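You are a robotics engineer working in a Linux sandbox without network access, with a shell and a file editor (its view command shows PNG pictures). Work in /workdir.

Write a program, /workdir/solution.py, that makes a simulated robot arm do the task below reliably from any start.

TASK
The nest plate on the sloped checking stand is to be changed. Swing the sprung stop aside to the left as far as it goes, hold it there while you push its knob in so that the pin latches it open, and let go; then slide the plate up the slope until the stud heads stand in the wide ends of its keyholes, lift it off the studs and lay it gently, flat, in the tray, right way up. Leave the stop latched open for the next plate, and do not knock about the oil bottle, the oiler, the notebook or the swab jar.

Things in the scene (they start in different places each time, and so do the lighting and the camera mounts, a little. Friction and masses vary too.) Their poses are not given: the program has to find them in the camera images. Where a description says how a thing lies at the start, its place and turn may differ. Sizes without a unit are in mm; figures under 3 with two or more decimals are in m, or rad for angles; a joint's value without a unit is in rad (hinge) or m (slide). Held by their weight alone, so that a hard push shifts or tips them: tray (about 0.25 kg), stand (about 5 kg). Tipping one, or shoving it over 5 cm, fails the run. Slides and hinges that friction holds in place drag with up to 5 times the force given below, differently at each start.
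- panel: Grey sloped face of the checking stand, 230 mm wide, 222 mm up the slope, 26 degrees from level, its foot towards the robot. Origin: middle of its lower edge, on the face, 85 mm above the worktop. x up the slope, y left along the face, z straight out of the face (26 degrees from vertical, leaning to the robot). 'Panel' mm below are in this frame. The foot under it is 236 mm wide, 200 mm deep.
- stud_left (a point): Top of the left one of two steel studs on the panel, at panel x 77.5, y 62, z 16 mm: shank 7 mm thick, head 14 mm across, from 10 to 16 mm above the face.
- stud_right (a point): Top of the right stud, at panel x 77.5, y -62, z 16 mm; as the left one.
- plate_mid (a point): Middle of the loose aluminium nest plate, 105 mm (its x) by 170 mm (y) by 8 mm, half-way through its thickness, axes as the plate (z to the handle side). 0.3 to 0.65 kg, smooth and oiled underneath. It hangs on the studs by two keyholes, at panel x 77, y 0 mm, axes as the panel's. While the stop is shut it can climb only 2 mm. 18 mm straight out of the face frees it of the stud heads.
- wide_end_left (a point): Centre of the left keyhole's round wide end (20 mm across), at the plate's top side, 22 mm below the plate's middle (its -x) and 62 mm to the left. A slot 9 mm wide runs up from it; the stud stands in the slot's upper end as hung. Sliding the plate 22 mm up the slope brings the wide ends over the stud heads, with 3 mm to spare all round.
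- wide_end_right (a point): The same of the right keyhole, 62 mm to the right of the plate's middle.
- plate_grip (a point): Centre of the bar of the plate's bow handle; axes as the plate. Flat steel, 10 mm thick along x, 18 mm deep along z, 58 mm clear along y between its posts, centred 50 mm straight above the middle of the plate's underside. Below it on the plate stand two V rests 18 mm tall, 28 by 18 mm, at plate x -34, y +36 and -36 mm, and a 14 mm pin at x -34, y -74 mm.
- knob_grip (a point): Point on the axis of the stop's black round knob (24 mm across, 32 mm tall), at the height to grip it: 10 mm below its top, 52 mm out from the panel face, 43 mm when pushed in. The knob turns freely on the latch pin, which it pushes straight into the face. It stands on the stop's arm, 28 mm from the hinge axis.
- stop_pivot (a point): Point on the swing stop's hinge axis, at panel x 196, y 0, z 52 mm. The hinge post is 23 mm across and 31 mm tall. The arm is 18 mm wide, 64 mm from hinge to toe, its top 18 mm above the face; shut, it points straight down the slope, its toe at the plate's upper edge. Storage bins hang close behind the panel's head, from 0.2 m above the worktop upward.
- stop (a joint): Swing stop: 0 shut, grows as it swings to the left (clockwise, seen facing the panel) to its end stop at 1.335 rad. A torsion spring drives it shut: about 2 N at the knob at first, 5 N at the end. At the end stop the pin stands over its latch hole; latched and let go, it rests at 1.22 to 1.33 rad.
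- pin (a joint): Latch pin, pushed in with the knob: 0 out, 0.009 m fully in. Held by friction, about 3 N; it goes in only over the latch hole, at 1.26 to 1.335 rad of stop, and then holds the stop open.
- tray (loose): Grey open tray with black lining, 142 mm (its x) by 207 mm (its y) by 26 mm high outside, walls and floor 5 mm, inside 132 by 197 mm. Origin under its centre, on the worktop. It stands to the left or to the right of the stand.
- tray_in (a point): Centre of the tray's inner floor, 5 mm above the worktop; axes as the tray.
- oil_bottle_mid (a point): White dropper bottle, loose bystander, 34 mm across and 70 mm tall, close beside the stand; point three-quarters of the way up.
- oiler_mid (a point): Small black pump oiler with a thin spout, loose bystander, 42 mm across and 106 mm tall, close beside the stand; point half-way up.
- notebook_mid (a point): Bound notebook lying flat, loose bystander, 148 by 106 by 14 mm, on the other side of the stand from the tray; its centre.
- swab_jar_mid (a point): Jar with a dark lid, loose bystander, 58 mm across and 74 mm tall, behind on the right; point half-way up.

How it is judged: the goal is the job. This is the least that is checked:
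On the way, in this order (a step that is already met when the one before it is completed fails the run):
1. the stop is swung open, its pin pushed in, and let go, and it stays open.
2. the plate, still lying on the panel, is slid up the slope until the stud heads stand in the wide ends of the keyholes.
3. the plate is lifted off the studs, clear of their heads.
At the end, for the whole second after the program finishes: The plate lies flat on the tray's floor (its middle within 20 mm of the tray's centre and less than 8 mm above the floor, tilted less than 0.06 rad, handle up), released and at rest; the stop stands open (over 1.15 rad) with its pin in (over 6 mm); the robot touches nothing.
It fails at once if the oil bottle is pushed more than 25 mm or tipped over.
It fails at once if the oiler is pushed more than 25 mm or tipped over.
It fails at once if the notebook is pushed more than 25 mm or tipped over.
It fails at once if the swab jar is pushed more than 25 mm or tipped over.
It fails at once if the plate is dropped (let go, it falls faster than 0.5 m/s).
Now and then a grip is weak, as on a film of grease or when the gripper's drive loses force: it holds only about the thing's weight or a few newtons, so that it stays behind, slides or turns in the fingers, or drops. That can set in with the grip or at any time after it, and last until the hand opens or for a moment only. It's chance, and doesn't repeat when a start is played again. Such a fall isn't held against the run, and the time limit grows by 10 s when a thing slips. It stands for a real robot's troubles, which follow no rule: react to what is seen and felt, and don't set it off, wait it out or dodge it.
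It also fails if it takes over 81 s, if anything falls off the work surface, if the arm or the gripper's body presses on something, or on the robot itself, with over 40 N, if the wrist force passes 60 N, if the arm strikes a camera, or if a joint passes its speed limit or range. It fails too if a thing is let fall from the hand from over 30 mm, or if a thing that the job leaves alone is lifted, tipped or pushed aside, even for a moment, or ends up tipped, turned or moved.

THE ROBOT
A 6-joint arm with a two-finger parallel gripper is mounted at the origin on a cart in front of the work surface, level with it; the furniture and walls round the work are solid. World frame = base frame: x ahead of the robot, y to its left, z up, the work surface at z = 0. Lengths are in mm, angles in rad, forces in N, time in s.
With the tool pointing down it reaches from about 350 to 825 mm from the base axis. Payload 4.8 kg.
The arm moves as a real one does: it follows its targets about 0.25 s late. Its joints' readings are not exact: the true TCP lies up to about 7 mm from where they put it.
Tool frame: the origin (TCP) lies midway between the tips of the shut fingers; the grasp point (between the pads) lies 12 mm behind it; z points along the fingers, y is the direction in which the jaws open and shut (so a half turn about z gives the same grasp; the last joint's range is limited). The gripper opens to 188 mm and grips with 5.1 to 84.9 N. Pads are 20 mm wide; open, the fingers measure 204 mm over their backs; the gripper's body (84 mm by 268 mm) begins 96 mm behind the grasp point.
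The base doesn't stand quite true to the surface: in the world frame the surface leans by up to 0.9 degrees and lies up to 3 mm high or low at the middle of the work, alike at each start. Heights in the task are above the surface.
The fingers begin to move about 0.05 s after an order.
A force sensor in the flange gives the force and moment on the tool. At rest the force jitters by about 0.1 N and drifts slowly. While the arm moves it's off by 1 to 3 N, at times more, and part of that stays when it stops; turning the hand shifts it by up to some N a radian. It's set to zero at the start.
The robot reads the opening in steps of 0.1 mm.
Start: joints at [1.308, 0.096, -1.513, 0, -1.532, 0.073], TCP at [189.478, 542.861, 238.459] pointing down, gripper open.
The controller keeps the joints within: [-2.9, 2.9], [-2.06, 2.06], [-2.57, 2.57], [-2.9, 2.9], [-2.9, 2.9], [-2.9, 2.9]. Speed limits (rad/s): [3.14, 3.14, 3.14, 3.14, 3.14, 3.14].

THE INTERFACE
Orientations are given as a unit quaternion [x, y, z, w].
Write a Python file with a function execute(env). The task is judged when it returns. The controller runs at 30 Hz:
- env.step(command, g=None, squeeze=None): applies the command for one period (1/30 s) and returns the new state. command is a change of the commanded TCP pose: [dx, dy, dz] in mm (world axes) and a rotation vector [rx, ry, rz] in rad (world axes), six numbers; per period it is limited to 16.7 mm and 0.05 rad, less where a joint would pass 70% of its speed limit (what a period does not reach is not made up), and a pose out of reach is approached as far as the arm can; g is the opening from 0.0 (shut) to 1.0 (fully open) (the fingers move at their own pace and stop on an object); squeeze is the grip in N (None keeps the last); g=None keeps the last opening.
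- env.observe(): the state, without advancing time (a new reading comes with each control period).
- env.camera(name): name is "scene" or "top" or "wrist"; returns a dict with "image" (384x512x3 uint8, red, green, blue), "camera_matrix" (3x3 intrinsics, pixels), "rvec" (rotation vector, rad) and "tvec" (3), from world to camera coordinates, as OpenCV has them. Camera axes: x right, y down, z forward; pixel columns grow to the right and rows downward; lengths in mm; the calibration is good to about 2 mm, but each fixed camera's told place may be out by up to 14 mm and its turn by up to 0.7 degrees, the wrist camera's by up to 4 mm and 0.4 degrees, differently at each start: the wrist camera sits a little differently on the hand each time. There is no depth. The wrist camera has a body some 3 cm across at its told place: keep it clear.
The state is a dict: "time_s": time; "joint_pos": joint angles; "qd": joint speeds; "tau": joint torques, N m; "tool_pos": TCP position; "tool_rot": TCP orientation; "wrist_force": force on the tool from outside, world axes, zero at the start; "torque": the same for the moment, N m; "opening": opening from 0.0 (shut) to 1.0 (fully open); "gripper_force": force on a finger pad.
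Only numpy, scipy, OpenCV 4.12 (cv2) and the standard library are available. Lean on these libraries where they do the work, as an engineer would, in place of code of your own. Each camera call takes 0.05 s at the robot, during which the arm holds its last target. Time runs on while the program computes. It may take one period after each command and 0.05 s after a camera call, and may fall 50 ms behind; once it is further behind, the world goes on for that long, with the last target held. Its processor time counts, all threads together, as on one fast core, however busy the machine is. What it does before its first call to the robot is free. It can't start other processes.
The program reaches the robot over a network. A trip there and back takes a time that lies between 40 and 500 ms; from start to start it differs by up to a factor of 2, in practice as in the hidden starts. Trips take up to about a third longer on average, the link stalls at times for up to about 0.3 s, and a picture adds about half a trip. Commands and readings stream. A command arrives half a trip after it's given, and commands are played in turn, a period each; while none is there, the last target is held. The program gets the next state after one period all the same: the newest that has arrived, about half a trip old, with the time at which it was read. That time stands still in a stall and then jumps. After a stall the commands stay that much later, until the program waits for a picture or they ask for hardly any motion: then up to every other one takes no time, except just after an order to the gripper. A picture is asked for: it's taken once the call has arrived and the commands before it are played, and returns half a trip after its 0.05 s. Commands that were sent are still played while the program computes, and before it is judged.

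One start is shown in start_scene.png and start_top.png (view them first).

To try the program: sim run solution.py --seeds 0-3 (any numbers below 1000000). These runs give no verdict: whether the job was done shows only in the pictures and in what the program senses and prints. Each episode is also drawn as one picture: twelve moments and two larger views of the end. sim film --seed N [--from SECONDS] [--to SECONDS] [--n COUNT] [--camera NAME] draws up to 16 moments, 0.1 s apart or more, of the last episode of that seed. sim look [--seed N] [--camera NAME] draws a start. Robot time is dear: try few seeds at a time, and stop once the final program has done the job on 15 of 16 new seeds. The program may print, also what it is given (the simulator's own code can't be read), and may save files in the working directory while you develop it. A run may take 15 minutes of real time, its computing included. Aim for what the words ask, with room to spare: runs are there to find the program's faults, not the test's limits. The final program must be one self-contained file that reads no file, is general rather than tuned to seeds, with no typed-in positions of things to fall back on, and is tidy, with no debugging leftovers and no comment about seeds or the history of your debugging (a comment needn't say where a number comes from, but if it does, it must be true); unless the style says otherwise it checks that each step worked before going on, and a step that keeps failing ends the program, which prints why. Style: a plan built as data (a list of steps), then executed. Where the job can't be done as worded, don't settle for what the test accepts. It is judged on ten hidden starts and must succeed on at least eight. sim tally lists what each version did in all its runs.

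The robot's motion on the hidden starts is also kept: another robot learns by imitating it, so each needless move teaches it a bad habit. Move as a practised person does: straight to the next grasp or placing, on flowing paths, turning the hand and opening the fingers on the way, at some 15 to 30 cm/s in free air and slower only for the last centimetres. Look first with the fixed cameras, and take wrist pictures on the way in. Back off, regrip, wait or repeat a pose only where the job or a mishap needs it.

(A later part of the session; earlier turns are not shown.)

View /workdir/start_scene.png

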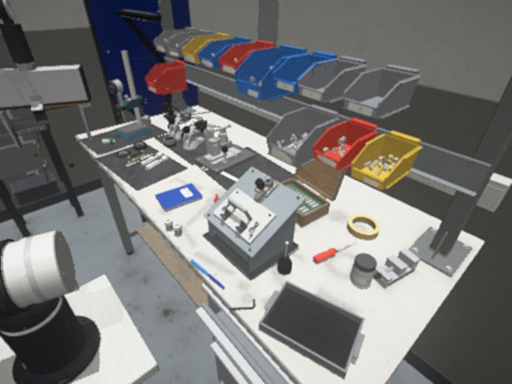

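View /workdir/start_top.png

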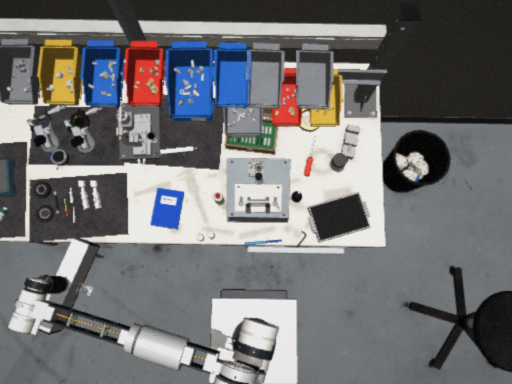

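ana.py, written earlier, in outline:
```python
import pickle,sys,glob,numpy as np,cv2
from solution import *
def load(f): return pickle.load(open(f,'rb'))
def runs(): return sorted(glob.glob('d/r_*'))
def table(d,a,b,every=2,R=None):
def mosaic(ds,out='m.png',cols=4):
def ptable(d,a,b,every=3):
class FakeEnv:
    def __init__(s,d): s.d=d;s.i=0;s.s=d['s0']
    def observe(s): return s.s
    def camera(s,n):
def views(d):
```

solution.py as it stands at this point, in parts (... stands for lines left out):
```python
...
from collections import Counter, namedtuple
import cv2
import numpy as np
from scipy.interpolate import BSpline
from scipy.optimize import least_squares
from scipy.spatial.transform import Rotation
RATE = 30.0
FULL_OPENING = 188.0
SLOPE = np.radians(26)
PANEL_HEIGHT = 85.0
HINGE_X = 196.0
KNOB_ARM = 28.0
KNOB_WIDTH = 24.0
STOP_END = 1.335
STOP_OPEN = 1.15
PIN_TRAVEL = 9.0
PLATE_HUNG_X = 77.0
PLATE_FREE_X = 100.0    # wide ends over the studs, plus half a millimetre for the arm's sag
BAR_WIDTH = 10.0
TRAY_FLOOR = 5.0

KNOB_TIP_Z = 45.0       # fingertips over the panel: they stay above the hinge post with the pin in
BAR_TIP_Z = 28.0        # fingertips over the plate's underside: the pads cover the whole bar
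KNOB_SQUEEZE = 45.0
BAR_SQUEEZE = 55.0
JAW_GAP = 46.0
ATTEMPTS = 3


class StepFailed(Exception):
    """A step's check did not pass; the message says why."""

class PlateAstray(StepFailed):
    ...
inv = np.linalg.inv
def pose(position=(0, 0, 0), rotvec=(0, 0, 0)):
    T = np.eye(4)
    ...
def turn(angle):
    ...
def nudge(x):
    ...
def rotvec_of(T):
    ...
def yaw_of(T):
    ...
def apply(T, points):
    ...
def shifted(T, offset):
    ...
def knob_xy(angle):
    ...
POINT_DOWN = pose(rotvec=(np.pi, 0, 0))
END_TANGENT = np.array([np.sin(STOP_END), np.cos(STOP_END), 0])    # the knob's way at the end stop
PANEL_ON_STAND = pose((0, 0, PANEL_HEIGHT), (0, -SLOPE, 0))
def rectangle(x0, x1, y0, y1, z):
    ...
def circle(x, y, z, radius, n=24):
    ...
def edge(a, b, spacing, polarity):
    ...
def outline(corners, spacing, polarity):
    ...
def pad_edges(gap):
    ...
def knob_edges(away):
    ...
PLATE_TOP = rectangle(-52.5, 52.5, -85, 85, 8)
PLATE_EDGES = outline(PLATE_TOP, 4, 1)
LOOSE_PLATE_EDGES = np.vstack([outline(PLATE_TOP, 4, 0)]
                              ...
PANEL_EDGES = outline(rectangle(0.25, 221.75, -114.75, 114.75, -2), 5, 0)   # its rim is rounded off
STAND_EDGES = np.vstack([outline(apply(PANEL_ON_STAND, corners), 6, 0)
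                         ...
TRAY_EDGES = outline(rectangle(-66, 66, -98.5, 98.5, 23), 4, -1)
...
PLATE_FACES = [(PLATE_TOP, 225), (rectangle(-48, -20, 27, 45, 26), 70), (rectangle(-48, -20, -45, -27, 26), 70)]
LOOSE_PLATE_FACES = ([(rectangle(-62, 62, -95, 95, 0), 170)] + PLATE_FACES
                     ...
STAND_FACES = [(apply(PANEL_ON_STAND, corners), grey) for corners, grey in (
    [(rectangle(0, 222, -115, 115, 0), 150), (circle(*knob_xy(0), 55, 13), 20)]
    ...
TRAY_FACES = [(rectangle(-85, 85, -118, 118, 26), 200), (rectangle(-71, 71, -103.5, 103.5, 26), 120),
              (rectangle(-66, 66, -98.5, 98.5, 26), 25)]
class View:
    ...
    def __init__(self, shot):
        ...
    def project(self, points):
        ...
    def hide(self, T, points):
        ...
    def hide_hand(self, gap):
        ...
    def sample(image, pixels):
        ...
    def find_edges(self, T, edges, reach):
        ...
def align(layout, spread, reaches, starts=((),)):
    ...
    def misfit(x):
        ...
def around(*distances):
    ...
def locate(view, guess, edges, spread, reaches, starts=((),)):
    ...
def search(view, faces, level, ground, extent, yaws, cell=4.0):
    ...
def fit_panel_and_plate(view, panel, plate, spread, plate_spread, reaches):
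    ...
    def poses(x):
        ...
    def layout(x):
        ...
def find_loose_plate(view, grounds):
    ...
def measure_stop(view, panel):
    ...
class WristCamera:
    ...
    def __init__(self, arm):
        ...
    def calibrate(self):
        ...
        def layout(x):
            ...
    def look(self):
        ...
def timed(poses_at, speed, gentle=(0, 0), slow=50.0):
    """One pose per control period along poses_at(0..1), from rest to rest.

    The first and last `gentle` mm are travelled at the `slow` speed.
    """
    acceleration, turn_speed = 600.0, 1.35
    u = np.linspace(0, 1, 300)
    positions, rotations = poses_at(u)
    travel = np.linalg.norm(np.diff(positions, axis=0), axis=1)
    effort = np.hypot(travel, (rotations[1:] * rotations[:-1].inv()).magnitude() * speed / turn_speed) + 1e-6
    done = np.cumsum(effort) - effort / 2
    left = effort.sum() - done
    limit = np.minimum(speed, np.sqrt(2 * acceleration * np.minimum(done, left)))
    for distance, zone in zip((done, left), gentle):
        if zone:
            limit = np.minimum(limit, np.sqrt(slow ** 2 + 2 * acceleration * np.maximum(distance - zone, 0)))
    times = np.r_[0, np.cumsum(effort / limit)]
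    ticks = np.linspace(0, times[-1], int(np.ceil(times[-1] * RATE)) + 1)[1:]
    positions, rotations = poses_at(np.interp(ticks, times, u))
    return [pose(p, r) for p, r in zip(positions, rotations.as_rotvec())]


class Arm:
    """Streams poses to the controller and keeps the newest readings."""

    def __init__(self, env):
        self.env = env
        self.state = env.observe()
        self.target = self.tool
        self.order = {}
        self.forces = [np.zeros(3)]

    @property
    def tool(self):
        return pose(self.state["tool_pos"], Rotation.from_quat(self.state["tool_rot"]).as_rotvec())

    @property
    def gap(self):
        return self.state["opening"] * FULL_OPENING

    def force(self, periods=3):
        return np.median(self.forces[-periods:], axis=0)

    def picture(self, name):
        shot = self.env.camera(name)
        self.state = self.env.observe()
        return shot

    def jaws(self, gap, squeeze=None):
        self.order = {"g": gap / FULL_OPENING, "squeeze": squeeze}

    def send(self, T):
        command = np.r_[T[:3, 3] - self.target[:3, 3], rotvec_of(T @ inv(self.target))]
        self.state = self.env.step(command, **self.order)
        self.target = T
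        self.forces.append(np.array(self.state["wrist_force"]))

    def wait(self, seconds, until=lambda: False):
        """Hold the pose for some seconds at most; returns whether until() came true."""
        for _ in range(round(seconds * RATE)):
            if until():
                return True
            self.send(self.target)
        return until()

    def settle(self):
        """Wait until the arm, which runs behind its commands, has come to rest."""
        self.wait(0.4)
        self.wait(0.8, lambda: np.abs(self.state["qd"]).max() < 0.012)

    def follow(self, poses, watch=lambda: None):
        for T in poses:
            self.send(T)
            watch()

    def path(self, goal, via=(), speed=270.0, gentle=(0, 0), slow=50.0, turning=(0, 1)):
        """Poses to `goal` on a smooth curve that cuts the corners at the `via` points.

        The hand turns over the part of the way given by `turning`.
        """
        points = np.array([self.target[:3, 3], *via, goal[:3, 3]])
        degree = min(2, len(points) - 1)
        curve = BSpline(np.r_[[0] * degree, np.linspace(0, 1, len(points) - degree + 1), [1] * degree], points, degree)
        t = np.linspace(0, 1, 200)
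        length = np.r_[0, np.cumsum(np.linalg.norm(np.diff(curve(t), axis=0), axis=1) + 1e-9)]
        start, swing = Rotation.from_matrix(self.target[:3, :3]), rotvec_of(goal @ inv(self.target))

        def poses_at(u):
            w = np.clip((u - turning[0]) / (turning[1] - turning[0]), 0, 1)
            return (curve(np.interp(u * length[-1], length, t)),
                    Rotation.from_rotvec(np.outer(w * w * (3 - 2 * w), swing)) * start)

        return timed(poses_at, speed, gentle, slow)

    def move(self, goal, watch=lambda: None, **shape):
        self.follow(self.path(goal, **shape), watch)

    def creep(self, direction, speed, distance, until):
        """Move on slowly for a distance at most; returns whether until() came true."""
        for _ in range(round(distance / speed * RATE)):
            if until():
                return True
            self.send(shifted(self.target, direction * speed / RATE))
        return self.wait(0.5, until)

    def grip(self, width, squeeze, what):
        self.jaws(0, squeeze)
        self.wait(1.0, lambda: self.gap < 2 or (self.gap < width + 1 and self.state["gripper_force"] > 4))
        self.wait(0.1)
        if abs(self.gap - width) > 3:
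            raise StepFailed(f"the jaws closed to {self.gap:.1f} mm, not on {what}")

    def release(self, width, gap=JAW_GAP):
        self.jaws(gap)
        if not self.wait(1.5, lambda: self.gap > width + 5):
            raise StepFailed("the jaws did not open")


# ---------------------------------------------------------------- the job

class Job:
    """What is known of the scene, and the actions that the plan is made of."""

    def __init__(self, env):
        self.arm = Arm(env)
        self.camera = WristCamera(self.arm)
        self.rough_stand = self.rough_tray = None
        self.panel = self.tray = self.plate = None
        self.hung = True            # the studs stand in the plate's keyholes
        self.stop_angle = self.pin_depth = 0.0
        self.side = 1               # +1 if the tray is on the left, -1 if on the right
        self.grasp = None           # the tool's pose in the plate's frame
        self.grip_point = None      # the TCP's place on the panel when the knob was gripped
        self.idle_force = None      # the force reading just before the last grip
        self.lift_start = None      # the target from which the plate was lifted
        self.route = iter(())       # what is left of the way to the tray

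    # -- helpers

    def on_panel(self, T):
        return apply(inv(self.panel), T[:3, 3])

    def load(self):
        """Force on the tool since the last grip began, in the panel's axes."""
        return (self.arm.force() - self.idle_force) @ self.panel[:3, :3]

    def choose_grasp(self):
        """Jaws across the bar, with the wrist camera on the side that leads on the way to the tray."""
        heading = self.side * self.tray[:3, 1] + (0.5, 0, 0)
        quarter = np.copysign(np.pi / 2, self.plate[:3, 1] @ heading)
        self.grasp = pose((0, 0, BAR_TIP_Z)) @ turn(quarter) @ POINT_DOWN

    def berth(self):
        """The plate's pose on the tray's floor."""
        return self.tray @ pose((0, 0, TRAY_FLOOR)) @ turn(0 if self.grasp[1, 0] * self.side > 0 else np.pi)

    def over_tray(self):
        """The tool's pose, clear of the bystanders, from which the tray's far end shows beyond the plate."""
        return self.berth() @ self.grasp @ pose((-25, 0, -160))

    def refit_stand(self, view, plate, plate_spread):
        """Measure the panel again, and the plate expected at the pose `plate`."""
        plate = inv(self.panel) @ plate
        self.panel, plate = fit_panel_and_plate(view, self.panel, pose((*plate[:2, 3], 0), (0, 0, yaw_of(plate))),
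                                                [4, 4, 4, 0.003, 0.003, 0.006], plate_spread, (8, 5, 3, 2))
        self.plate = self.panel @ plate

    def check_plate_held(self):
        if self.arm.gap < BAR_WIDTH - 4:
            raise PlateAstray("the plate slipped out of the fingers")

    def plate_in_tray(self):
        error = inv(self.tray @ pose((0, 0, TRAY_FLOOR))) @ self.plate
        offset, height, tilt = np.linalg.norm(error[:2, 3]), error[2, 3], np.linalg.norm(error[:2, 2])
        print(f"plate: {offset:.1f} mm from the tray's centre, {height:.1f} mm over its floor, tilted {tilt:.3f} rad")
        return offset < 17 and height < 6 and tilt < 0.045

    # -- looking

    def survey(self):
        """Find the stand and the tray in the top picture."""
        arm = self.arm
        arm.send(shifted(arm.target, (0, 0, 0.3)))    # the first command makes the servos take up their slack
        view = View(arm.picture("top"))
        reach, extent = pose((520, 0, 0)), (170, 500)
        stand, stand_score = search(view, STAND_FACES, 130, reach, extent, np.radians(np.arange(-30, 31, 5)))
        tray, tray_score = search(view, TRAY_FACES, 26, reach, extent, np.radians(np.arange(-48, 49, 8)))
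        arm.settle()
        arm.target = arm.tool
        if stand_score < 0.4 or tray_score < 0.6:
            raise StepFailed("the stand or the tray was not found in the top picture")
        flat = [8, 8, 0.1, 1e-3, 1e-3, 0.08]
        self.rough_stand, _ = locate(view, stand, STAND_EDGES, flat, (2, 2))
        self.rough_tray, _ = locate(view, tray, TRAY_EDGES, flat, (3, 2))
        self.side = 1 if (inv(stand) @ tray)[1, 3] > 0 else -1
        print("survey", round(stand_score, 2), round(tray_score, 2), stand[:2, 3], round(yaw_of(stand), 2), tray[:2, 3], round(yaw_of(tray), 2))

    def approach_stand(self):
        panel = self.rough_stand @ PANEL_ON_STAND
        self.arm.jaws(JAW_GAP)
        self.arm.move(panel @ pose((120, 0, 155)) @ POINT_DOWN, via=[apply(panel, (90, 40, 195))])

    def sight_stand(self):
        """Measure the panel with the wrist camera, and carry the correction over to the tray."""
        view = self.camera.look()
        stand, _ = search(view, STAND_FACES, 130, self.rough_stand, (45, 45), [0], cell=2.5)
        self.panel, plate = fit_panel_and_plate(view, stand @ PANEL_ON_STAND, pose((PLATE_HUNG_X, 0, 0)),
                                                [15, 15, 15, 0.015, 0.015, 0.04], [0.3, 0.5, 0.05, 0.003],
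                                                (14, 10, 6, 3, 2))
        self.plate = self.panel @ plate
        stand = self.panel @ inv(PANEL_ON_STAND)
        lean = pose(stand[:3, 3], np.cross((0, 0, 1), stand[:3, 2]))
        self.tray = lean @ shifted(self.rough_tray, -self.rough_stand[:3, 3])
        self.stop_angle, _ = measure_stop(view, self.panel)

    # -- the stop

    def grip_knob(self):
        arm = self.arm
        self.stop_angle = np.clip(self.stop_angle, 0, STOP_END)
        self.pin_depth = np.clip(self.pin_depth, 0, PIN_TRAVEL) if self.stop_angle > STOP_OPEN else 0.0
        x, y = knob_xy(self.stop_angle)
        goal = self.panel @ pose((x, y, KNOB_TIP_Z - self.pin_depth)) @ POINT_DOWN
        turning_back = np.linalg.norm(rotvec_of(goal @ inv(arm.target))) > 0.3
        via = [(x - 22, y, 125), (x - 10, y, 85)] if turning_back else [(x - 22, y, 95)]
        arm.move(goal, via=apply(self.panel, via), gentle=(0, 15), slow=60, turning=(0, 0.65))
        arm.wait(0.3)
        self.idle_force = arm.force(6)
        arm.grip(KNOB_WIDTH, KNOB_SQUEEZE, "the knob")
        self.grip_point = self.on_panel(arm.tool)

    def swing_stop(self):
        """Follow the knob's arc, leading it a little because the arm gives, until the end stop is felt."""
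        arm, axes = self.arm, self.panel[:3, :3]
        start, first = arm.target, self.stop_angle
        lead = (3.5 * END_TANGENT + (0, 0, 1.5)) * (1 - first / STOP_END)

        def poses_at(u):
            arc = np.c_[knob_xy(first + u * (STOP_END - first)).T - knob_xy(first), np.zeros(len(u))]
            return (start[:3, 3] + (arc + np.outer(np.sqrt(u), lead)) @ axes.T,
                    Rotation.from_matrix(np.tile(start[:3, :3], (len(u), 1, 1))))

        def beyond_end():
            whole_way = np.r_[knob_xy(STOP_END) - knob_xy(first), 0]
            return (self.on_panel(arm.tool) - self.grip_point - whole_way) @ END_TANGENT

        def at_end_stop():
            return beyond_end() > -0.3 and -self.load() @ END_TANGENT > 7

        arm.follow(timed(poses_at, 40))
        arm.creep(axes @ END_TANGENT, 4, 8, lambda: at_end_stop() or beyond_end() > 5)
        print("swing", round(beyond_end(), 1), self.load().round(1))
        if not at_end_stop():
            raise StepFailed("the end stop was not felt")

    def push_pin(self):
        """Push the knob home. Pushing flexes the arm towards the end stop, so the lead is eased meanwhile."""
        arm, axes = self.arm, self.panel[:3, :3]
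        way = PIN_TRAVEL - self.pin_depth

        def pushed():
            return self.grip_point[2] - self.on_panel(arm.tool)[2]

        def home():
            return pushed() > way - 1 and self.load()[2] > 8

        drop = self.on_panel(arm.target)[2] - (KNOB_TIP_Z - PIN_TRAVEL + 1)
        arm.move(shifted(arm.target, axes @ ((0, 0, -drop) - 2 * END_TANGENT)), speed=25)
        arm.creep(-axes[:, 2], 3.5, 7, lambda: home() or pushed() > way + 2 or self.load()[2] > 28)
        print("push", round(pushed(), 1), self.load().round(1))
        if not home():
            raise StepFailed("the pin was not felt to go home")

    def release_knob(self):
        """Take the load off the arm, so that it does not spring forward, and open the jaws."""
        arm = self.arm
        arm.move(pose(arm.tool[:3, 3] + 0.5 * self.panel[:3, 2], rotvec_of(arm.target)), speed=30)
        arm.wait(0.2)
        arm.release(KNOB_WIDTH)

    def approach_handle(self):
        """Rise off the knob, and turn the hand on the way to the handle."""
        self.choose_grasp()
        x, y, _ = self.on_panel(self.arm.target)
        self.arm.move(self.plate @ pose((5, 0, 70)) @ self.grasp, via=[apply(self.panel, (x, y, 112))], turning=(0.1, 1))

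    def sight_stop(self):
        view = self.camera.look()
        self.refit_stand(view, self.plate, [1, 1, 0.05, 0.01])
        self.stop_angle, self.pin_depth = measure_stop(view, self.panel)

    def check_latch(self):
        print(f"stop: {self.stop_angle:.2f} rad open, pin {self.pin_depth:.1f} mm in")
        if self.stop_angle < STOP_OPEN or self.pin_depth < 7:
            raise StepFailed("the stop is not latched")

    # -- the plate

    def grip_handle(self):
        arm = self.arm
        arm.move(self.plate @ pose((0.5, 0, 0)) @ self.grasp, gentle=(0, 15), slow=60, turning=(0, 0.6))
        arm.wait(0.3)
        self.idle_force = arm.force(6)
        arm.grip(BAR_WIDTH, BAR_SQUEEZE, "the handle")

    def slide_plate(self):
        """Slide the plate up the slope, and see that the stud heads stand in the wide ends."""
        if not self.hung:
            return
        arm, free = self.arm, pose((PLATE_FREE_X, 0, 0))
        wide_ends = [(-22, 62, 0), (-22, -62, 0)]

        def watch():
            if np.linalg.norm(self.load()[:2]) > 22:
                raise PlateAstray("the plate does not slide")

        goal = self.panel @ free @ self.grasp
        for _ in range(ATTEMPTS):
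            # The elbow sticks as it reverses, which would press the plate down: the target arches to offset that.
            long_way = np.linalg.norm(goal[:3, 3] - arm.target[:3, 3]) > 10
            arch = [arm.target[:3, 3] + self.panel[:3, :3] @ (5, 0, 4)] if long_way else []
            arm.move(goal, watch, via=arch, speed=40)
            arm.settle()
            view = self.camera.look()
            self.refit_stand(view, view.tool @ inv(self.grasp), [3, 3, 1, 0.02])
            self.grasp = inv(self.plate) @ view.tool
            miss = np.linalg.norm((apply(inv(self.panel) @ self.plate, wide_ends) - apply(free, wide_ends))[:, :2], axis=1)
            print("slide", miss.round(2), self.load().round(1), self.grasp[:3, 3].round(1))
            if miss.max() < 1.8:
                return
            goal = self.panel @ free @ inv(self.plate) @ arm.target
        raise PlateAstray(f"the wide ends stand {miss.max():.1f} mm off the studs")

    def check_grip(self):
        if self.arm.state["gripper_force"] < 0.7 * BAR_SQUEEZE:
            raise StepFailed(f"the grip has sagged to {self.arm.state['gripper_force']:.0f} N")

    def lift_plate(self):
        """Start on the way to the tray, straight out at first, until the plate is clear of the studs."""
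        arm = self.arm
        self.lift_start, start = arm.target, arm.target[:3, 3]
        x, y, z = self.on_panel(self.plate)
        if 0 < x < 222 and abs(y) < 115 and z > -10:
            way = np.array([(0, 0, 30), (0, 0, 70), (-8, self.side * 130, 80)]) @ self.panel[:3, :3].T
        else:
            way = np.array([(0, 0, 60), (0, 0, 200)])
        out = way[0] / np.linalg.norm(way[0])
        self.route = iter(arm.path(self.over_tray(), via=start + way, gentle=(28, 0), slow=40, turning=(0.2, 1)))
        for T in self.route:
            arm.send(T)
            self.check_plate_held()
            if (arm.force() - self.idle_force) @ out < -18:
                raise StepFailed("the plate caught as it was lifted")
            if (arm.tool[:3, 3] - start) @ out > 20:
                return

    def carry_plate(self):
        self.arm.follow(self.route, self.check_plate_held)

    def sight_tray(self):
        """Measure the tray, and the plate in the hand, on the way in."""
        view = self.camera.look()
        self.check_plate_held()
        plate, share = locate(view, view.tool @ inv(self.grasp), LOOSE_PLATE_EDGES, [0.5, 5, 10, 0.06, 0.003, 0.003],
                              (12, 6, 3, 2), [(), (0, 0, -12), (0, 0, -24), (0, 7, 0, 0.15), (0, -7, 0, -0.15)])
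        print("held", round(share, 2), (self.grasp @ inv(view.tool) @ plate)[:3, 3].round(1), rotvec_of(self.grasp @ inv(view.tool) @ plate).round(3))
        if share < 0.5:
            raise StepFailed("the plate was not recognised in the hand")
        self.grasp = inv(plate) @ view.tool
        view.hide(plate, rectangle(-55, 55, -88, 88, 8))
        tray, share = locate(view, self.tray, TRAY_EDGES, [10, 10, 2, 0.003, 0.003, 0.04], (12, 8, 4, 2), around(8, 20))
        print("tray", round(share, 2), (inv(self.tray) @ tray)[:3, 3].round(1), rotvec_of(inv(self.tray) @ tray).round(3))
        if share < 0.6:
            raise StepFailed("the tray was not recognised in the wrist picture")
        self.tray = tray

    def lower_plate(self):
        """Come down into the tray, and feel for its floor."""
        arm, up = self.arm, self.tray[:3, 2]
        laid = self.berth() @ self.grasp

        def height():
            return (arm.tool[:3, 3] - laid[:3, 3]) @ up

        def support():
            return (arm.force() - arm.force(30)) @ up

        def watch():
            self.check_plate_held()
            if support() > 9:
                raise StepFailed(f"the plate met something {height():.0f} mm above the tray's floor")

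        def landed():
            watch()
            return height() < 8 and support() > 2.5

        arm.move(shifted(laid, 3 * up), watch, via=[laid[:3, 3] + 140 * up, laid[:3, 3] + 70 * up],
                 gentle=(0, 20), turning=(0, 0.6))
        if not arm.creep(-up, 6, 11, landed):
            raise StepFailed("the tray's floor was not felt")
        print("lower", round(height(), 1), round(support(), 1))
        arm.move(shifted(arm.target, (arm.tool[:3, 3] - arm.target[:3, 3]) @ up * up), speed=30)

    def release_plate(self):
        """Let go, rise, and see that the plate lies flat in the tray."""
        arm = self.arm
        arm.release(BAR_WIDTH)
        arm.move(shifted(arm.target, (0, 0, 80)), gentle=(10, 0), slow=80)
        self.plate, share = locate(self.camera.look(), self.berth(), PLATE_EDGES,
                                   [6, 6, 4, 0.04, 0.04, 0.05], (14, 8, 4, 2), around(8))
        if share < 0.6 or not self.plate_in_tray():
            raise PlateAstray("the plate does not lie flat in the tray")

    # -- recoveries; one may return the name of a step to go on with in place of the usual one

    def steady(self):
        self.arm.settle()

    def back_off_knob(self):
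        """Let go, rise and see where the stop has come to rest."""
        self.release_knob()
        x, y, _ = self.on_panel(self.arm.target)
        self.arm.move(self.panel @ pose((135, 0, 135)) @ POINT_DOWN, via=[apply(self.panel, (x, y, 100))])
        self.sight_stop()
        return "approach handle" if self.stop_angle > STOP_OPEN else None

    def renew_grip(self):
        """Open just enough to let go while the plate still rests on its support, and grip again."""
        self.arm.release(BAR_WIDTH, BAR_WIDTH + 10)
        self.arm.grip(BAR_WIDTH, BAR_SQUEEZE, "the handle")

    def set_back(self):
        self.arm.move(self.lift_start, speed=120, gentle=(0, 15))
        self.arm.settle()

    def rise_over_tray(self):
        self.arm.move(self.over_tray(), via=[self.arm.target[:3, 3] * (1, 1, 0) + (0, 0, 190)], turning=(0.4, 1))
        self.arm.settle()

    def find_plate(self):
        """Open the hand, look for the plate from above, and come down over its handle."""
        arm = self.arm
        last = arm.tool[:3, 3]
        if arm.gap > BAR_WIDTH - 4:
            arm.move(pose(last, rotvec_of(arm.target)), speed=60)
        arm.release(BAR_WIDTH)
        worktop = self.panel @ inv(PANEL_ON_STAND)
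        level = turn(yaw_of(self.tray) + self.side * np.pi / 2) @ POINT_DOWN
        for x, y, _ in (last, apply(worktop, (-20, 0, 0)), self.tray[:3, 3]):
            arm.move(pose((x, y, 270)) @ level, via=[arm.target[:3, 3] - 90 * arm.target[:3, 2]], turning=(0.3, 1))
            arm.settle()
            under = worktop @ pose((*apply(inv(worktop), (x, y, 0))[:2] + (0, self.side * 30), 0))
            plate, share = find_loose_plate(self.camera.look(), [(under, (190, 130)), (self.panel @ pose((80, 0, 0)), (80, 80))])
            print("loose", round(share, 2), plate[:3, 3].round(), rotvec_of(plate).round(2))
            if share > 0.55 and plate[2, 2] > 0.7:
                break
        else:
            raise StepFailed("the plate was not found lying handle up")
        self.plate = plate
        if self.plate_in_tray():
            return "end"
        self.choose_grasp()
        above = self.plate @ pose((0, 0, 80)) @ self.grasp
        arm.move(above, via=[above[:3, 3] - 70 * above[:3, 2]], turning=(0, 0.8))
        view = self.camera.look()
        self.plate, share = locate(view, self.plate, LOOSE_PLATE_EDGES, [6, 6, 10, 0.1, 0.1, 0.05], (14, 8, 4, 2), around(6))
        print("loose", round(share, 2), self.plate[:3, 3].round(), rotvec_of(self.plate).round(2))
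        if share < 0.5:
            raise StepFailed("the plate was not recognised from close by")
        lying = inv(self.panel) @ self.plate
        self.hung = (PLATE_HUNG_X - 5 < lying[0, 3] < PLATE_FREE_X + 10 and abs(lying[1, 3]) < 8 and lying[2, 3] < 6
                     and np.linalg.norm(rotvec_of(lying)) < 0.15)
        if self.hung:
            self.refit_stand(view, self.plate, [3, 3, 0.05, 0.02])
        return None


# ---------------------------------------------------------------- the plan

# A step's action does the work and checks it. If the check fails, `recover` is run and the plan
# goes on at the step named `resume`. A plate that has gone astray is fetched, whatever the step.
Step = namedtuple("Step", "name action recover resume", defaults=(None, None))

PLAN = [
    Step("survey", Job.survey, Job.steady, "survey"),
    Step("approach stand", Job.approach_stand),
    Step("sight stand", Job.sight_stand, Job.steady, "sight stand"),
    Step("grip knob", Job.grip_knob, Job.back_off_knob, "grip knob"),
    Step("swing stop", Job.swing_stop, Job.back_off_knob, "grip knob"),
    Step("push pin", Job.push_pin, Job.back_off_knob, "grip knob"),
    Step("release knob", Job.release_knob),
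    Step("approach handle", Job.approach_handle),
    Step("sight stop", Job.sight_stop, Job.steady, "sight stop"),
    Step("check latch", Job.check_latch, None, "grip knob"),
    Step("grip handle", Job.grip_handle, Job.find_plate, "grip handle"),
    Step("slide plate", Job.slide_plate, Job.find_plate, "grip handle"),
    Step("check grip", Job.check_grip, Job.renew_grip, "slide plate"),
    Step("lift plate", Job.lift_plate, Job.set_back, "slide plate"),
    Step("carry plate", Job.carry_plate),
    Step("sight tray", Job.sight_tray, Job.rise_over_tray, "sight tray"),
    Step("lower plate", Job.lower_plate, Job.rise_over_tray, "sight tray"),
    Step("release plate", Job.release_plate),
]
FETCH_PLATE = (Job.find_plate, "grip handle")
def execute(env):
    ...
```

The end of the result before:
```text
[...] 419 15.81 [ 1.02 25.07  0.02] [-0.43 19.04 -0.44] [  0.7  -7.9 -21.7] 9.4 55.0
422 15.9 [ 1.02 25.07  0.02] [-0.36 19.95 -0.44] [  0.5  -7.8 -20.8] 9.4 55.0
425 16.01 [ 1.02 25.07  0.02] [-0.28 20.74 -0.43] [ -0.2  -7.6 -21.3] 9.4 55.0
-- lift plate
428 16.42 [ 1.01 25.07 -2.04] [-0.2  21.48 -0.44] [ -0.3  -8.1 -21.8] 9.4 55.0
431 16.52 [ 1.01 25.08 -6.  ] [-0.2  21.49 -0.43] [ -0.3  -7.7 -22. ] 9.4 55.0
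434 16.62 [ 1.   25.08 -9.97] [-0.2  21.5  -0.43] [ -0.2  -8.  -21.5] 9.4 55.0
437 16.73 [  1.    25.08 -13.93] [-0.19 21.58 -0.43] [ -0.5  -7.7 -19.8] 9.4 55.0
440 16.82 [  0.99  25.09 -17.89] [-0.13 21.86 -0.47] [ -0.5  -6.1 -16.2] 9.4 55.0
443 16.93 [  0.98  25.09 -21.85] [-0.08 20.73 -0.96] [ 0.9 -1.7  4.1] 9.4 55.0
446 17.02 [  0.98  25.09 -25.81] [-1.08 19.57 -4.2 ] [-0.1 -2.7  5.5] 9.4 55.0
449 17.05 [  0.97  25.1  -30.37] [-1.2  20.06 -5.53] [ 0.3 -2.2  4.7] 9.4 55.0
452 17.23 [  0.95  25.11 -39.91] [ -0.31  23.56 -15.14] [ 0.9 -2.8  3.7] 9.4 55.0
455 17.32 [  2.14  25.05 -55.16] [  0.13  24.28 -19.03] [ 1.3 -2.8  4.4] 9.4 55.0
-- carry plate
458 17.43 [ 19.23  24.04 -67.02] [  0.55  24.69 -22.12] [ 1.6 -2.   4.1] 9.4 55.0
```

```bash
cd /workdir; cat > ed.py <<'E'
s=open('solution.py').read()
def rep(a,b):
    global s
    assert s.count(a)==1,(s.count(a),a);s=s.replace(a,b)
def cut(a,b,new):
    global s
    i=s.index(a);j=s.index(b,i) if b else len(s);s=s[:i]+new+s[j:]
def save(): open('solution.py','w').write(s)
E
python3 - <<'E'
exec(open('ed.py').read())
rep("PLATE_FREE_X = 100.0    # wide ends over the studs, plus half a millimetre for the arm's sag","PLATE_FREE_X = 99.5     # wide ends over the studs")
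rep("JAW_GAP = 46.0","JAW_GAP = 50.0")
cut("    def grip_handle(self):","    def check_grip",'''    def grip_handle(self):
        """Come down on the handle, finishing up the slope so that no joint has to reverse for the slide."""
        arm = self.arm
        goal = self.plate @ pose((0.5, 0, 0)) @ self.grasp
        via = [goal[:3, 3] + self.plate[:3, :3] @ (-14 * self.hung, 0, 12)]
        arm.move(goal, via=via, gentle=(0, 15), slow=60, turning=(0, 0.6))
        arm.wait(0.3)
        self.idle_force = arm.force(6)
        arm.grip(BAR_WIDTH, BAR_SQUEEZE, "the handle")
        self.grasp[2, 3] = (inv(self.plate) @ arm.tool)[2, 3]

    def slide_plate(self):
        """Slide the plate up the slope, and see that the stud heads stand in the wide ends.

        The hand bears most of the weight: pressed on the panel, the arm would flex and stray.
        """
        if not self.hung:
            return
        arm, free = self.arm, pose((PLATE_FREE_X, 0, 0.5))
        wide_ends = [(-22, 62, 0), (-22, -62, 0)]

        def watch():
            if np.linalg.norm(self.load()[:2]) > 22:
                raise PlateAstray("the plate does not slide")

        for _ in range(ATTEMPTS):
            goal = self.panel @ free @ self.grasp
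            eased = arm.target[:3, 3] + (goal - arm.target)[:3, 3] / 8 + 0.8 * self.panel[:3, 2]
            arm.move(goal, watch, via=[eased], speed=35)
            arm.settle()
            view = self.camera.look()
            self.refit_stand(view, view.tool @ inv(self.grasp), [3, 3, 1, 0.02])
            self.grasp = inv(self.plate) @ view.tool
            misses = apply(inv(self.panel) @ self.plate, wide_ends) - apply(free, wide_ends)
            miss, pressure = np.linalg.norm(misses[:, :2], axis=1).max(), self.load()[2]
            print("slide", misses[0].round(2), self.load().round(1), self.grasp[:3, 3].round(1))
            if miss < 1.5 and pressure < 10:
                return
            free = shifted(free, (0, 0, max(pressure, 0) / 12))
        raise PlateAstray(f"the wide ends stand {miss:.1f} mm off the studs")

''')
cut("    def lift_plate(self):","        for T in self.route:",'''    def lift_plate(self):
        """Start on the way to the tray, straight out at first, until the plate is clear of the studs.

        Off the studs it starts a little up the slope, as the arm swings down it when the shoulder reverses.
        """
        arm = self.arm
        self.lift_start, start = arm.target, arm.target[:3, 3]
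        x, y, z = self.on_panel(self.plate)
        if 0 < x < 222 and abs(y) < 115 and z > -10:
            out = self.panel[:3, 2]
            way = np.array([(1.8, 0, 3), (1.8, 0, 6), (0, 0, 30), (0, 0, 70), (-8, self.side * 130, 80)]) @ self.panel[:3, :3].T
        else:
            out = np.array([0, 0, 1])
            way = np.outer((60, 200), out)
        self.route = iter(arm.path(self.over_tray(), via=start + way, gentle=(22, 0), slow=28, turning=(0.2, 1)))
''')
rep("np.linspace(0, 1, 300)","np.linspace(0, 1, 600)");rep("t = np.linspace(0, 1, 200)","t = np.linspace(0, 1, 400)")
rep("self.plate @ pose((5, 0, 70)) @ self.grasp","self.plate @ pose((-4, 0, 70)) @ self.grasp")
rep("""        def home():
            return pushed() > way - 1 and self.load()[2] > 8
""","""        def home():
            resistance = (arm.force() - arm.force(20)) @ axes[:, 2]
            return pushed() > way - 0.3 or (pushed() > way - 1 and resistance > 2.5)
""")
rep("- 2 * END_TANGENT)), speed=25)","- 3 * END_TANGENT)), speed=25)")
rep("(KNOB_TIP_Z - PIN_TRAVEL + 1)","(KNOB_TIP_Z - PIN_TRAVEL)")
rep("3.5, 7, lambda: home() or pushed() > way + 2 or self.load()[2] > 28)","4, 7, lambda: home() or self.load()[2] > 28)")
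rep("""        arm.move(pose(arm.tool[:3, 3] + 0.5 * self.panel[:3, 2], rotvec_of(arm.target)), speed=30)""","""        arm.move(pose(arm.tool[:3, 3] - 0.5 * self.panel[:3, 2], rotvec_of(arm.target)), speed=30)""")
save()
E
mv d/r_* old/; cat solution.py wrap.py > dev.py; sim run dev.py --seeds 5-7;  python3 -c "
from ana import *
for f in runs():
  d=load(f);m={}
  for n,i in d['marks']: m.setdefault(n,i)
  print(f);ptable(d,m['slide plate']-10,m.get('carry plate',m['slide plate']+90)+3,3)
"
```

```text
seed 5: ran (23.53 s, 0.22 s of it while the program computed)
  peaks (forces smoothed over 0.04 s; joint_speed as a share of its limit): {'wrist_N': 13.27, 'joint_speed': 0.43}
  printed:
    survey 0.8 0.93 [428.  16.] 0.17 [472. 352.] -0.14
    fit [ 1.  -2.3  2.2] [77.2 -0.2 -0. ] 0.98
    swing 0.0 [-6.2 -4.5  3.6]
    push 8.8 [-8.2 -4.   5.9]
    fit [-0.1 -0.3 -0.1] [77.3 -0.5  0. ] 0.92
    stop: 1.20 rad open, pin 7.3 mm in
    fit [-0.4 -0.9  0.5] [100.    1.8   0.7] 0.91
    slide [0.65 1.84 0.24] [-2.8  0.2 -5.8] [ 0.4 -1.1 27.8]
    fit [ 0.  -0.  -0.1] [100.2  -0.3   0.9] 0.94
    slide [ 0.66 -0.3   0.36] [-3.5  0.  -4.3] [ 0.4 -1.  27.9]
    held 0.98 [ 0.4  0.  -0.5] [ 0.001 -0.    -0.   ]
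    tray 0.96 [-0.5 -1.1  2.1] [0.    0.    0.014]
    lower -2.3 3.0
    plate: 0.6 mm from the tray's centre, -0.9 mm over its floor, tilted 0.005 rad
    Done: the stop is latched open and the plate lies in the tray.
    d/r_1799214868262.pkl
seed 6: ran (26.52 s, 0.21 s of it while the program computed)
  peaks (forces smoothed over 0.04 s; joint_speed as a share of its limit): {'wrist_N': 18.45, 'joint_speed': 0.4}
  printed:
    survey 0.75 0.92 [436. -28.] -0.26 [548. 280.] -0.28
    fit [-0.7  0.5  2.4] [77.3 -0.1 -0. ] 0.98
    swing -0.1 [-6.7 -3.2  5.3]
    push 8.8 [-8.5 -7.2  8.3]
    fit [-0.2 -0.5 -0.4] [77.5 -0.4  0. ] 0.96
    stop: 1.21 rad open, pin 7.7 mm in
    fit [-0.1 -0.7  0.4] [99.7  0.2  0. ] 0.94
    slide [ 0.18  0.21 -0.46] [-1.9  0.7  0.4] [ 0.3  0.3 28.3]
    check grip: the grip has sagged to 9 N
    fit [-0.   0.1  0. ] [ 1.002e+02 -0.000e+00  1.000e-01] 0.95
    slide [ 0.65 -0.04 -0.44] [-1.2  0.3 -0.6] [ 0.3  0.4 28.3]
    held 0.97 [ 0.1 -1.1 -1.1] [-0.014  0.    -0.   ]
    tray 1.0 [ 0.4 -2.1  3. ] [0.001 0.    0.001]
    lower -3.7 4.0
    plate: 1.0 mm from the tray's centre, -2.3 mm over its floor, tilted 0.001 rad
    Done: the stop is latched open and the plate lies in the tray.
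    d/r_1799214871108.pkl
seed 7: ran (26.35 s, 0.24 s of it while the program computed)
  peaks (forces smoothed over 0.04 s; joint_speed as a share of its limit): {'wrist_N': 12.6, 'joint_speed': 0.39}
  printed:
    survey 0.76 0.94 [492.  48.] -0.26 [508. 360.] -0.28
    fit [-1.1 -1.   1.8] [77.2 -0.1 -0. ] 0.96
    swing 0.8 [-7.2 -2.7  1.2]
    push 8.9 [-9.1 -3.1  3. ]
    fit [ 1.3  0.1 -0.8] [77.5 -0.3 -0. ] 0.97
    stop: 1.21 rad open, pin 7.8 mm in
    fit [ 0.1 -0.5  0.3] [100.    0.6  -0.1] 0.93
    slide [ 0.43  0.61 -0.6 ] [-2.7 -0.2 -0.8] [ 0.3 -0.1 28.8]
    check grip: the grip has sagged to 10 N
    fit [-0. -0. -0.] [ 1.001e+02 -0.000e+00 -1.000e-01] 0.93
    slide [ 0.62  0.01 -0.57] [-2.1  0.  -1. ] [ 0.3 -0.2 28.8]
    held 0.97 [ 0.1  0.1 -0.9] [ 0.009 -0.    -0.   ]
    tray 1.0 [ 0.9 -2.6  3.5] [0.001 0.    0.001]
    lower -3.2 2.9
    plate: 1.2 mm from the tray's centre, -2.1 mm over its floor, tilted 0.009 rad
    Done: the stop is latched open and the plate lies in the tray.
    d/r_1799214873714.pkl
seed 5 drawn, picture: /workdir/pics/film_20_5.png
seed 6 drawn, picture: /workdir/pics/film_20_6.png
seed 7 drawn, picture: /workdir/pics/film_20_7.png
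3 run
d/r_1799214868262.pkl
339 12.41 [0. 0. 0.] [-0.88 -2.12  0.31] [0. 0. 0.] 46.1 0.0
342 12.5 [0. 0. 0.] [-0.91 -1.24  0.21] [ 0.2 -0.1  0.5] 27.7 0.0
345 12.6 [0. 0. 0.] [-0.96 -1.21  0.16] [ 0.5 -3.2 -4.2] 9.4 55.0
348 12.7 [0. 0. 0.] [-0.94 -1.2   0.16] [ 0.3 -3.5 -4.5] 9.4 55.0
-- slide plate
351 12.79 [ 0.06  2.42 -0.39] [-0.94 -1.19  0.13] [-0.  -4.3 -3.7] 9.4 55.0
354 12.9 [ 0.14  5.77 -0.61] [-0.95 -1.08  0.16] [ 0.4 -4.4 -5.1] 9.4 55.0
357 13.0 [ 0.22  9.13 -0.72] [-0.95 -0.61  0.15] [-0.  -4.6 -4.1] 9.4 55.0
360 13.1 [ 0.3  12.49 -0.78] [-0.89  0.88  0.14] [ 0.6 -4.9 -2.5] 9.4 55.0
363 13.2 [ 0.38 15.85 -0.81] [-0.7   3.18  0.14] [ 0.4 -3.8  0.2] 9.4 55.0
366 13.31 [ 0.46 19.21 -0.81] [-0.21  6.24  0.13] [-0.4 -3.2  2.2] 9.4 55.0
369 13.4 [ 0.52 21.67 -0.8 ] [0.14 9.05 0.11] [-0.3 -3.8  2.7] 9.4 55.0
372 13.5 [ 0.52 21.67 -0.8 ] [ 0.21 12.73 -0.  ] [ 0.1 -3.2  4.1] 9.4 55.0
375 13.6 [ 0.52 21.67 -0.8 ] [ 0.64 16.33 -0.14] [ 0.8 -2.3  4.7] 9.4 55.0
378 13.7 [ 0.52 21.67 -0.8 ] [ 0.92 18.8  -0.29] [ 0.4 -2.7  5.7] 9.4 55.0
381 13.81 [ 0.52 21.67 -0.8 ] [ 1.09 20.18 -0.42] [-0.1 -2.   6. ] 9.4 55.0
384 13.9 [ 0.52 21.67 -0.8 ] [ 1.13 20.81 -0.51] [ 0.2 -2.2  5.5] 9.4 55.0
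387 14.21 [-1.05 21.69 -0.89] [ 0.72 21.51 -0.74] [ 0.2 -2.3  4.6] 9.4 55.0
390 14.31 [-1.29 21.7  -0.77] [ 0.67 21.57 -0.77] [-0.2 -2.4  5.2] 9.4 55.0
393 14.41 [-1.29 21.7  -0.77] [ 0.66 21.76 -0.9 ] [ 0.1 -2.5  5. ] 9.4 55.0
396 14.52 [-1.29 21.7  -0.77] [ 0.39 22.1  -1.04] [ 0.9 -2.5  4.8] 9.4 55.0
399 14.62 [-1.29 21.7  -0.77] [ 0.05 21.82 -0.78] [ 0.7 -2.9  5.1] 9.4 55.0
402 14.71 [-1.29 21.7  -0.77] [-0.37 21.67 -0.68] [ 0.2 -2.9  4.8] 9.4 55.0
405 14.82 [-1.29 21.7  -0.77] [-0.8  21.56 -0.65] [ 0.  -3.1  4.4] 9.4 55.0
-- lift plate
408 15.11 [-1.29 22.87 -2.98] [-1.33 21.46 -0.66] [ 0.4 -3.1  4.1] 9.4 55.0
411 15.22 [-1.3  23.48 -5.67] [-1.37 21.93 -0.95] [ 0.4 -3.1  3.7] 9.4 55.0
414 15.26 [-1.31 23.33 -8.44] [-1.38 22.07 -1.06] [ 0.9 -3.6  4.2] 9.4 55.0
417 15.42 [ -1.31  23.14 -11.22] [-1.43 23.89 -2.29] [ 0.  -2.5  6.4] 9.4 55.0
420 15.51 [ -1.32  22.94 -13.99] [-1.33 23.47 -2.89] [ 0.6 -2.9  5.9] 9.4 55.0
423 15.62 [ -1.33  22.74 -16.77] [-1.22 22.86 -4.06] [ 1.4 -3.1  6.1] 9.4 55.0
426 15.72 [ -1.34  22.53 -19.54] [-1.15 22.98 -6.5 ] [ 0.4 -2.6  5.5] 9.4 55.0
429 15.82 [ -1.35  22.35 -22.33] [-1.21 23.13 -9.4 ] [ 0.1 -2.3  5.5] 9.4 55.0
432 15.92 [ -1.36  22.07 -28.02] [ -1.31  23.04 -12.29] [ 0.3 -3.6  4.9] 9.4 55.0
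435 16.02 [ -1.39  21.75 -39.64] [ -1.34  22.88 -15.15] [-0.2 -2.6  5.4] 9.4 55.0
438 16.12 [  0.27  21.56 -56.87] [ -1.34  22.68 -18.22] [-0.  -2.1  5.3] 9.4 55.0
441 16.22 [ 19.88  20.33 -68.83] [ -1.32  22.3  -21.27] [ 0.2 -1.9  6.3] 9.4 55.0
-- carry plate
444 16.32 [ 45.81  18.72 -74.11] [ -1.32  21.8  -27.63] [-0.5 -2.   6.7] 9.4 55.0
d/r_1799214871108.pkl
365 13.71 [0. 0. 0.] [-0.58 -2.28  0.39] [0. 0. 0.] 47.2 0.0
368 13.8 [0. 0. 0.] [-0.36 -1.28  0.29] [-0.1  0.1 -0.7] 29.6 0.0
371 13.91 [0. 0. 0.] [-0.2  -0.87  0.21] [-0.4 -0.7 -1.7] 9.4 55.0
374 14.01 [0. 0. 0.] [-0.19 -0.88  0.22] [-0.7 -1.8 -1.9] 9.4 55.0
-- slide plate
377 14.11 [ 0.04  2.41 -0.36] [-0.18 -0.85  0.25] [-0.3 -2.  -2.2] 9.8 23.1
380 14.21 [ 0.1   5.74 -0.53] [-0.15 -0.85  0.3 ] [ 0.1 -1.9 -0.7] 9.9 8.7
383 14.31 [ 0.15  9.08 -0.6 ] [-0.15 -0.85  0.31] [ 0.  -2.7 -0.8] 9.9 8.6
386 14.41 [ 0.21 12.42 -0.61] [-0.05 -0.28  0.31] [ 0.5 -2.7  0.1] 9.9 8.6
389 14.48 [ 0.27 15.76 -0.59] [-0.02  0.99  0.26] [ 0.3 -2.5  0.7] 9.9 8.6
392 14.59 [ 0.33 19.1  -0.55] [ 0.07  4.24 -0.14] [ 0.9 -2.4  0.2] 9.9 8.6
395 14.59 [ 0.37 21.54 -0.51] [ 0.07  4.24 -0.14] [ 0.9 -2.4  0.2] 9.9 8.6
398 14.59 [ 0.37 21.54 -0.51] [ 0.07  4.24 -0.14] [ 0.9 -2.4  0.2] 9.9 8.6
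401 14.91 [ 0.37 21.54 -0.51] [ 0.22 13.95 -0.58] [ 1.1 -2.3  0.6] 9.9 8.6
404 15.01 [ 0.37 21.54 -0.51] [ 0.24 15.43 -0.59] [ 0.5 -2.4  0.7] 9.9 8.6
407 15.11 [ 0.37 21.54 -0.51] [ 0.26 16.99 -0.58] [ 1.  -2.8  0.2] 9.9 8.6
410 15.2 [ 0.37 21.54 -0.51] [ 0.33 18.98 -0.58] [ 1.  -1.5  0.4] 9.9 8.6
413 15.31 [ 0.37 21.54 -0.51] [ 0.35 20.34 -0.57] [-0.2 -1.8  0.1] 9.9 8.6
416 15.4 [ 0.37 21.54 -0.51] [ 0.35 20.92 -0.58] [ 0.9 -1.8  0.1] 9.9 8.6
-- check grip
419 15.82 [ 0.37 21.54 -0.51] [ 0.36 21.48 -0.57] [ 0.9 -2.4 -0.8] 9.9 8.6
422 15.93 [ 0.37 21.54 -0.51] [ 0.36 21.48 -0.57] [ 0.9 -2.3 -0.5] 9.9 8.6
425 16.02 [ 0.37 21.54 -0.51] [ 0.53 22.41 -0.64] [0.5 0.5 0.6] 12.7 0.6
428 16.12 [ 0.37 21.54 -0.51] [ 0.65 22.76 -0.78] [ 0.2 -1.  -0.8] 19.1 0.5
431 16.23 [ 0.37 21.54 -0.51] [ 0.66 22.73 -0.78] [ 0.2 -1.9 -1.1] 19.9 0.5
434 16.32 [ 0.37 21.54 -0.51] [ 0.64 22.2  -0.68] [-0.1 -6.7 -2.2] 17.3 0.8
437 16.42 [ 0.37 21.54 -0.51] [ 0.7  22.72 -0.65] [ 0.6 -0.7  1.7] 9.4 55.0
-- slide plate
440 16.52 [ 0.35 21.55 -0.73] [ 0.73 22.63 -0.62] [ 0.3 -1.2  0.6] 9.4 55.0
443 16.62 [-0.01 21.71 -1.19] [ 0.74 22.62 -0.62] [ 0.4 -1.5  1.1] 9.4 55.0
446 16.73 [-0.01 21.71 -1.19] [ 0.72 22.63 -0.62] [ 0.3 -1.8  0.9] 9.4 55.0
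449 16.82 [-0.01 21.71 -1.19] [ 0.73 22.63 -0.63] [ 0.3 -1.4  1. ] 9.4 55.0
452 16.93 [-0.01 21.71 -1.19] [ 0.74 22.63 -0.63] [ 0.3 -1.3  1.1] 9.4 55.0
-- lift plate
455 17.45 [-0.01 22.04 -1.74] [ 0.02 21.64 -0.62] [ 1.  -1.2  1.2] 9.4 55.0
458 17.57 [-0.02 23.22 -4.24] [-0.03 21.52 -0.62] [ 1.3 -1.   1.4] 9.4 55.0
461 17.67 [-0.02 23.45 -6.98] [-0.04 21.45 -0.61] [ 1.1 -1.3  1.6] 9.4 55.0
464 17.77 [-0.02 23.28 -9.74] [-0.15 21.22 -0.62] [ 1.6 -1.   1.1] 9.4 55.0
467 17.86 [ -0.03  23.08 -12.5 ] [-0.46 20.51 -1.  ] [ 0.9 -1.1  4.1] 9.4 55.0
470 17.96 [ -0.03  22.88 -15.26] [-0.5  21.03 -2.9 ] [ 0.7 -2.1  4. ] 9.4 55.0
473 18.06 [ -0.03  22.67 -18.02] [-0.7  22.25 -5.79] [ 0.7 -1.5  3.1] 9.4 55.0
476 18.17 [ -0.04  22.46 -20.79] [-1.19 22.82 -8.9 ] [-0.  -1.6  3.1] 9.4 55.0
479 18.27 [ -0.04  22.28 -23.77] [ -1.65  22.99 -11.7 ] [-0.1 -1.5  3.5] 9.4 55.0
482 18.37 [ -0.05  21.95 -31.11] [ -1.38  22.88 -14.49] [ 0.5 -2.1  3.2] 9.4 55.0
485 18.47 [ -0.07  21.66 -44.33] [ -0.97  22.73 -17.21] [ 0.6 -1.6  3.6] 9.4 55.0
488 18.57 [  5.46  21.28 -61.61] [ -0.61  22.5  -20.07] [ 0.7 -1.3  4. ] 9.4 55.0
-- carry plate
491 18.67 [ 28.16  19.94 -71.08] [ -0.42  22.02 -24.33] [ 0.1 -1.3  4.5] 9.4 55.0
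d/r_1799214873714.pkl
358 13.75 [0. 0. 0.] [-0.71 -1.3  -0.01] [0. 0. 0.] 46.1 0.0
361 13.85 [0. 0. 0.] [-0.51 -0.57  0.01] [ 0.   0.7 -0.1] 25.7 0.0
364 13.95 [0. 0. 0.] [-0.26 -0.48 -0.02] [-0.3 -1.9 -1.2] 9.4 55.0
367 14.05 [0. 0. 0.] [-0.26 -0.51  0.01] [-0.4 -1.7 -2.2] 9.4 55.0
-- slide plate
370 14.15 [ 0.04  2.4  -0.39] [-0.23 -0.43  0.08] [-0.6 -1.4 -0.8] 9.9 15.0
373 14.26 [ 0.09  5.73 -0.61] [-0.22 -0.43  0.13] [-0.8 -1.7 -0.7] 9.9 9.9
376 14.33 [ 0.14  9.06 -0.72] [-0.21 -0.43  0.13] [-0.8 -1.5 -0.6] 9.9 9.8
379 14.45 [ 0.19 12.4  -0.77] [-0.3   0.09  0.17] [-0.4 -2.3  1. ] 9.9 9.8
382 14.53 [ 0.24 15.73 -0.8 ] [-0.29  1.47  0.15] [-0.1 -2.1  1. ] 9.9 9.8
385 14.66 [ 0.29 19.07 -0.8 ] [-0.07  4.97 -0.21] [ 0.2 -2.5  1.2] 9.9 9.8
388 14.76 [ 0.32 21.5  -0.79] [ 0.15  8.24 -0.45] [ 0.2 -1.3  1. ] 9.9 9.8
391 14.86 [ 0.32 21.5  -0.79] [ 0.36 11.61 -0.6 ] [-0.4 -0.6  0.6] 9.9 9.8
394 14.95 [ 0.32 21.5  -0.79] [ 0.54 14.75 -0.69] [-0.  -1.4  1.5] 9.9 9.8
397 15.06 [ 0.32 21.5  -0.79] [ 0.71 18.3  -0.77] [ 0.4 -1.2  0.7] 9.9 9.8
400 15.15 [ 0.32 21.5  -0.79] [ 0.66 20.02 -0.82] [ 0.7 -1.3  1. ] 9.9 9.8
403 15.22 [ 0.32 21.5  -0.79] [ 0.57 20.63 -0.82] [-0.1 -1.3  1. ] 9.9 9.8
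406 15.34 [ 0.32 21.5  -0.79] [ 0.49 21.21 -0.82] [-0.3 -1.4  0.5] 9.9 9.8
-- check grip
409 15.81 [ 0.32 21.5  -0.79] [ 0.4  21.54 -0.81] [-0.1 -1.6  0.1] 9.9 9.8
412 15.91 [ 0.32 21.5  -0.79] [ 0.39 21.54 -0.81] [-0.  -1.5  0.1] 9.9 9.8
415 16.0 [ 0.32 21.5  -0.79] [ 0.36 21.94 -1.04] [-0.2 -0.5 -0.1] 15.6 0.9
418 16.11 [ 0.32 21.5  -0.79] [ 0.37 21.94 -1.02] [-0.1 -0.7 -0.4] 19.6 0.6
421 16.21 [ 0.32 21.5  -0.79] [ 0.37 21.97 -1.02] [-0.3 -0.5 -0.2] 19.9 0.5
424 16.31 [ 0.32 21.5  -0.79] [ 0.26 21.36 -0.92] [-0.5 -3.9 -0.2] 16.1 0.2
427 16.4 [ 0.32 21.5  -0.79] [ 0.03 21.38 -0.86] [-0.6 -1.6 -4.3] 9.5 55.0
-- slide plate
430 16.52 [ 0.26 21.53 -1.09] [ 0.14 21.43 -0.88] [-0.4 -0.8  1.6] 9.5 55.0
433 16.62 [-0.47 21.87 -1.66] [ 0.15 21.45 -0.9 ] [-0.4 -0.8  1.4] 9.5 55.0
436 16.71 [-0.47 21.87 -1.66] [ 0.14 21.44 -0.9 ] [-0.  -0.7  1.9] 9.5 55.0
439 16.82 [-0.47 21.87 -1.66] [ 0.14 21.43 -0.88] [-0.1 -0.8  1.8] 9.5 55.0
442 16.9 [-0.47 21.87 -1.66] [-0.07 21.52 -0.88] [ 0.1 -0.8  1.2] 9.5 55.0
-- lift plate
445 17.35 [-0.47 22.2  -2.22] [-0.33 21.58 -0.87] [ 0.4 -1.1 -0.6] 9.5 55.0
448 17.45 [-0.48 23.39 -4.73] [-0.54 21.53 -0.89] [-0.4 -0.9  2.4] 9.5 55.0
451 17.54 [-0.48 23.62 -7.48] [-0.64 21.65 -1.05] [-0.2 -0.7  3.6] 9.5 55.0
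454 17.66 [ -0.48  23.44 -10.25] [-0.69 21.89 -1.41] [ 0.1 -0.8  3.9] 9.5 55.0
457 17.75 [ -0.49  23.25 -13.03] [-1.   21.59 -1.9 ] [ 0.2 -0.5  3.5] 9.5 55.0
460 17.84 [ -0.49  23.05 -15.8 ] [-1.48 20.83 -2.78] [ 0.7 -1.4  4.1] 9.5 55.0
463 17.96 [ -0.5   22.84 -18.57] [-1.81 22.04 -5.85] [ 0.2 -0.3  3.2] 9.5 55.0
466 18.05 [ -0.5   22.64 -21.35] [-2.17 22.91 -8.51] [ 0.2 -0.   2.6] 9.5 55.0
469 18.16 [ -0.51  22.45 -24.43] [ -2.33  23.24 -11.58] [-0.1 -1.5  3.3] 9.5 55.0
472 18.26 [ -0.52  22.13 -32.07] [ -1.79  23.19 -14.48] [ 0.4 -0.4  3.4] 9.5 55.0
475 18.35 [ -0.54  21.87 -45.63] [ -1.34  22.96 -17.08] [-0.1 -0.9  2.8] 9.5 55.0
478 18.43 [  5.95  21.44 -62.84] [ -1.    22.79 -19.5 ] [-0.5 -0.7  3. ] 9.5 55.0
-- carry plate
481 18.54 [ 29.22  20.03 -71.92] [ -0.79  22.29 -23.62] [ 0.  -0.6  3.3] 9.5 55.0
```

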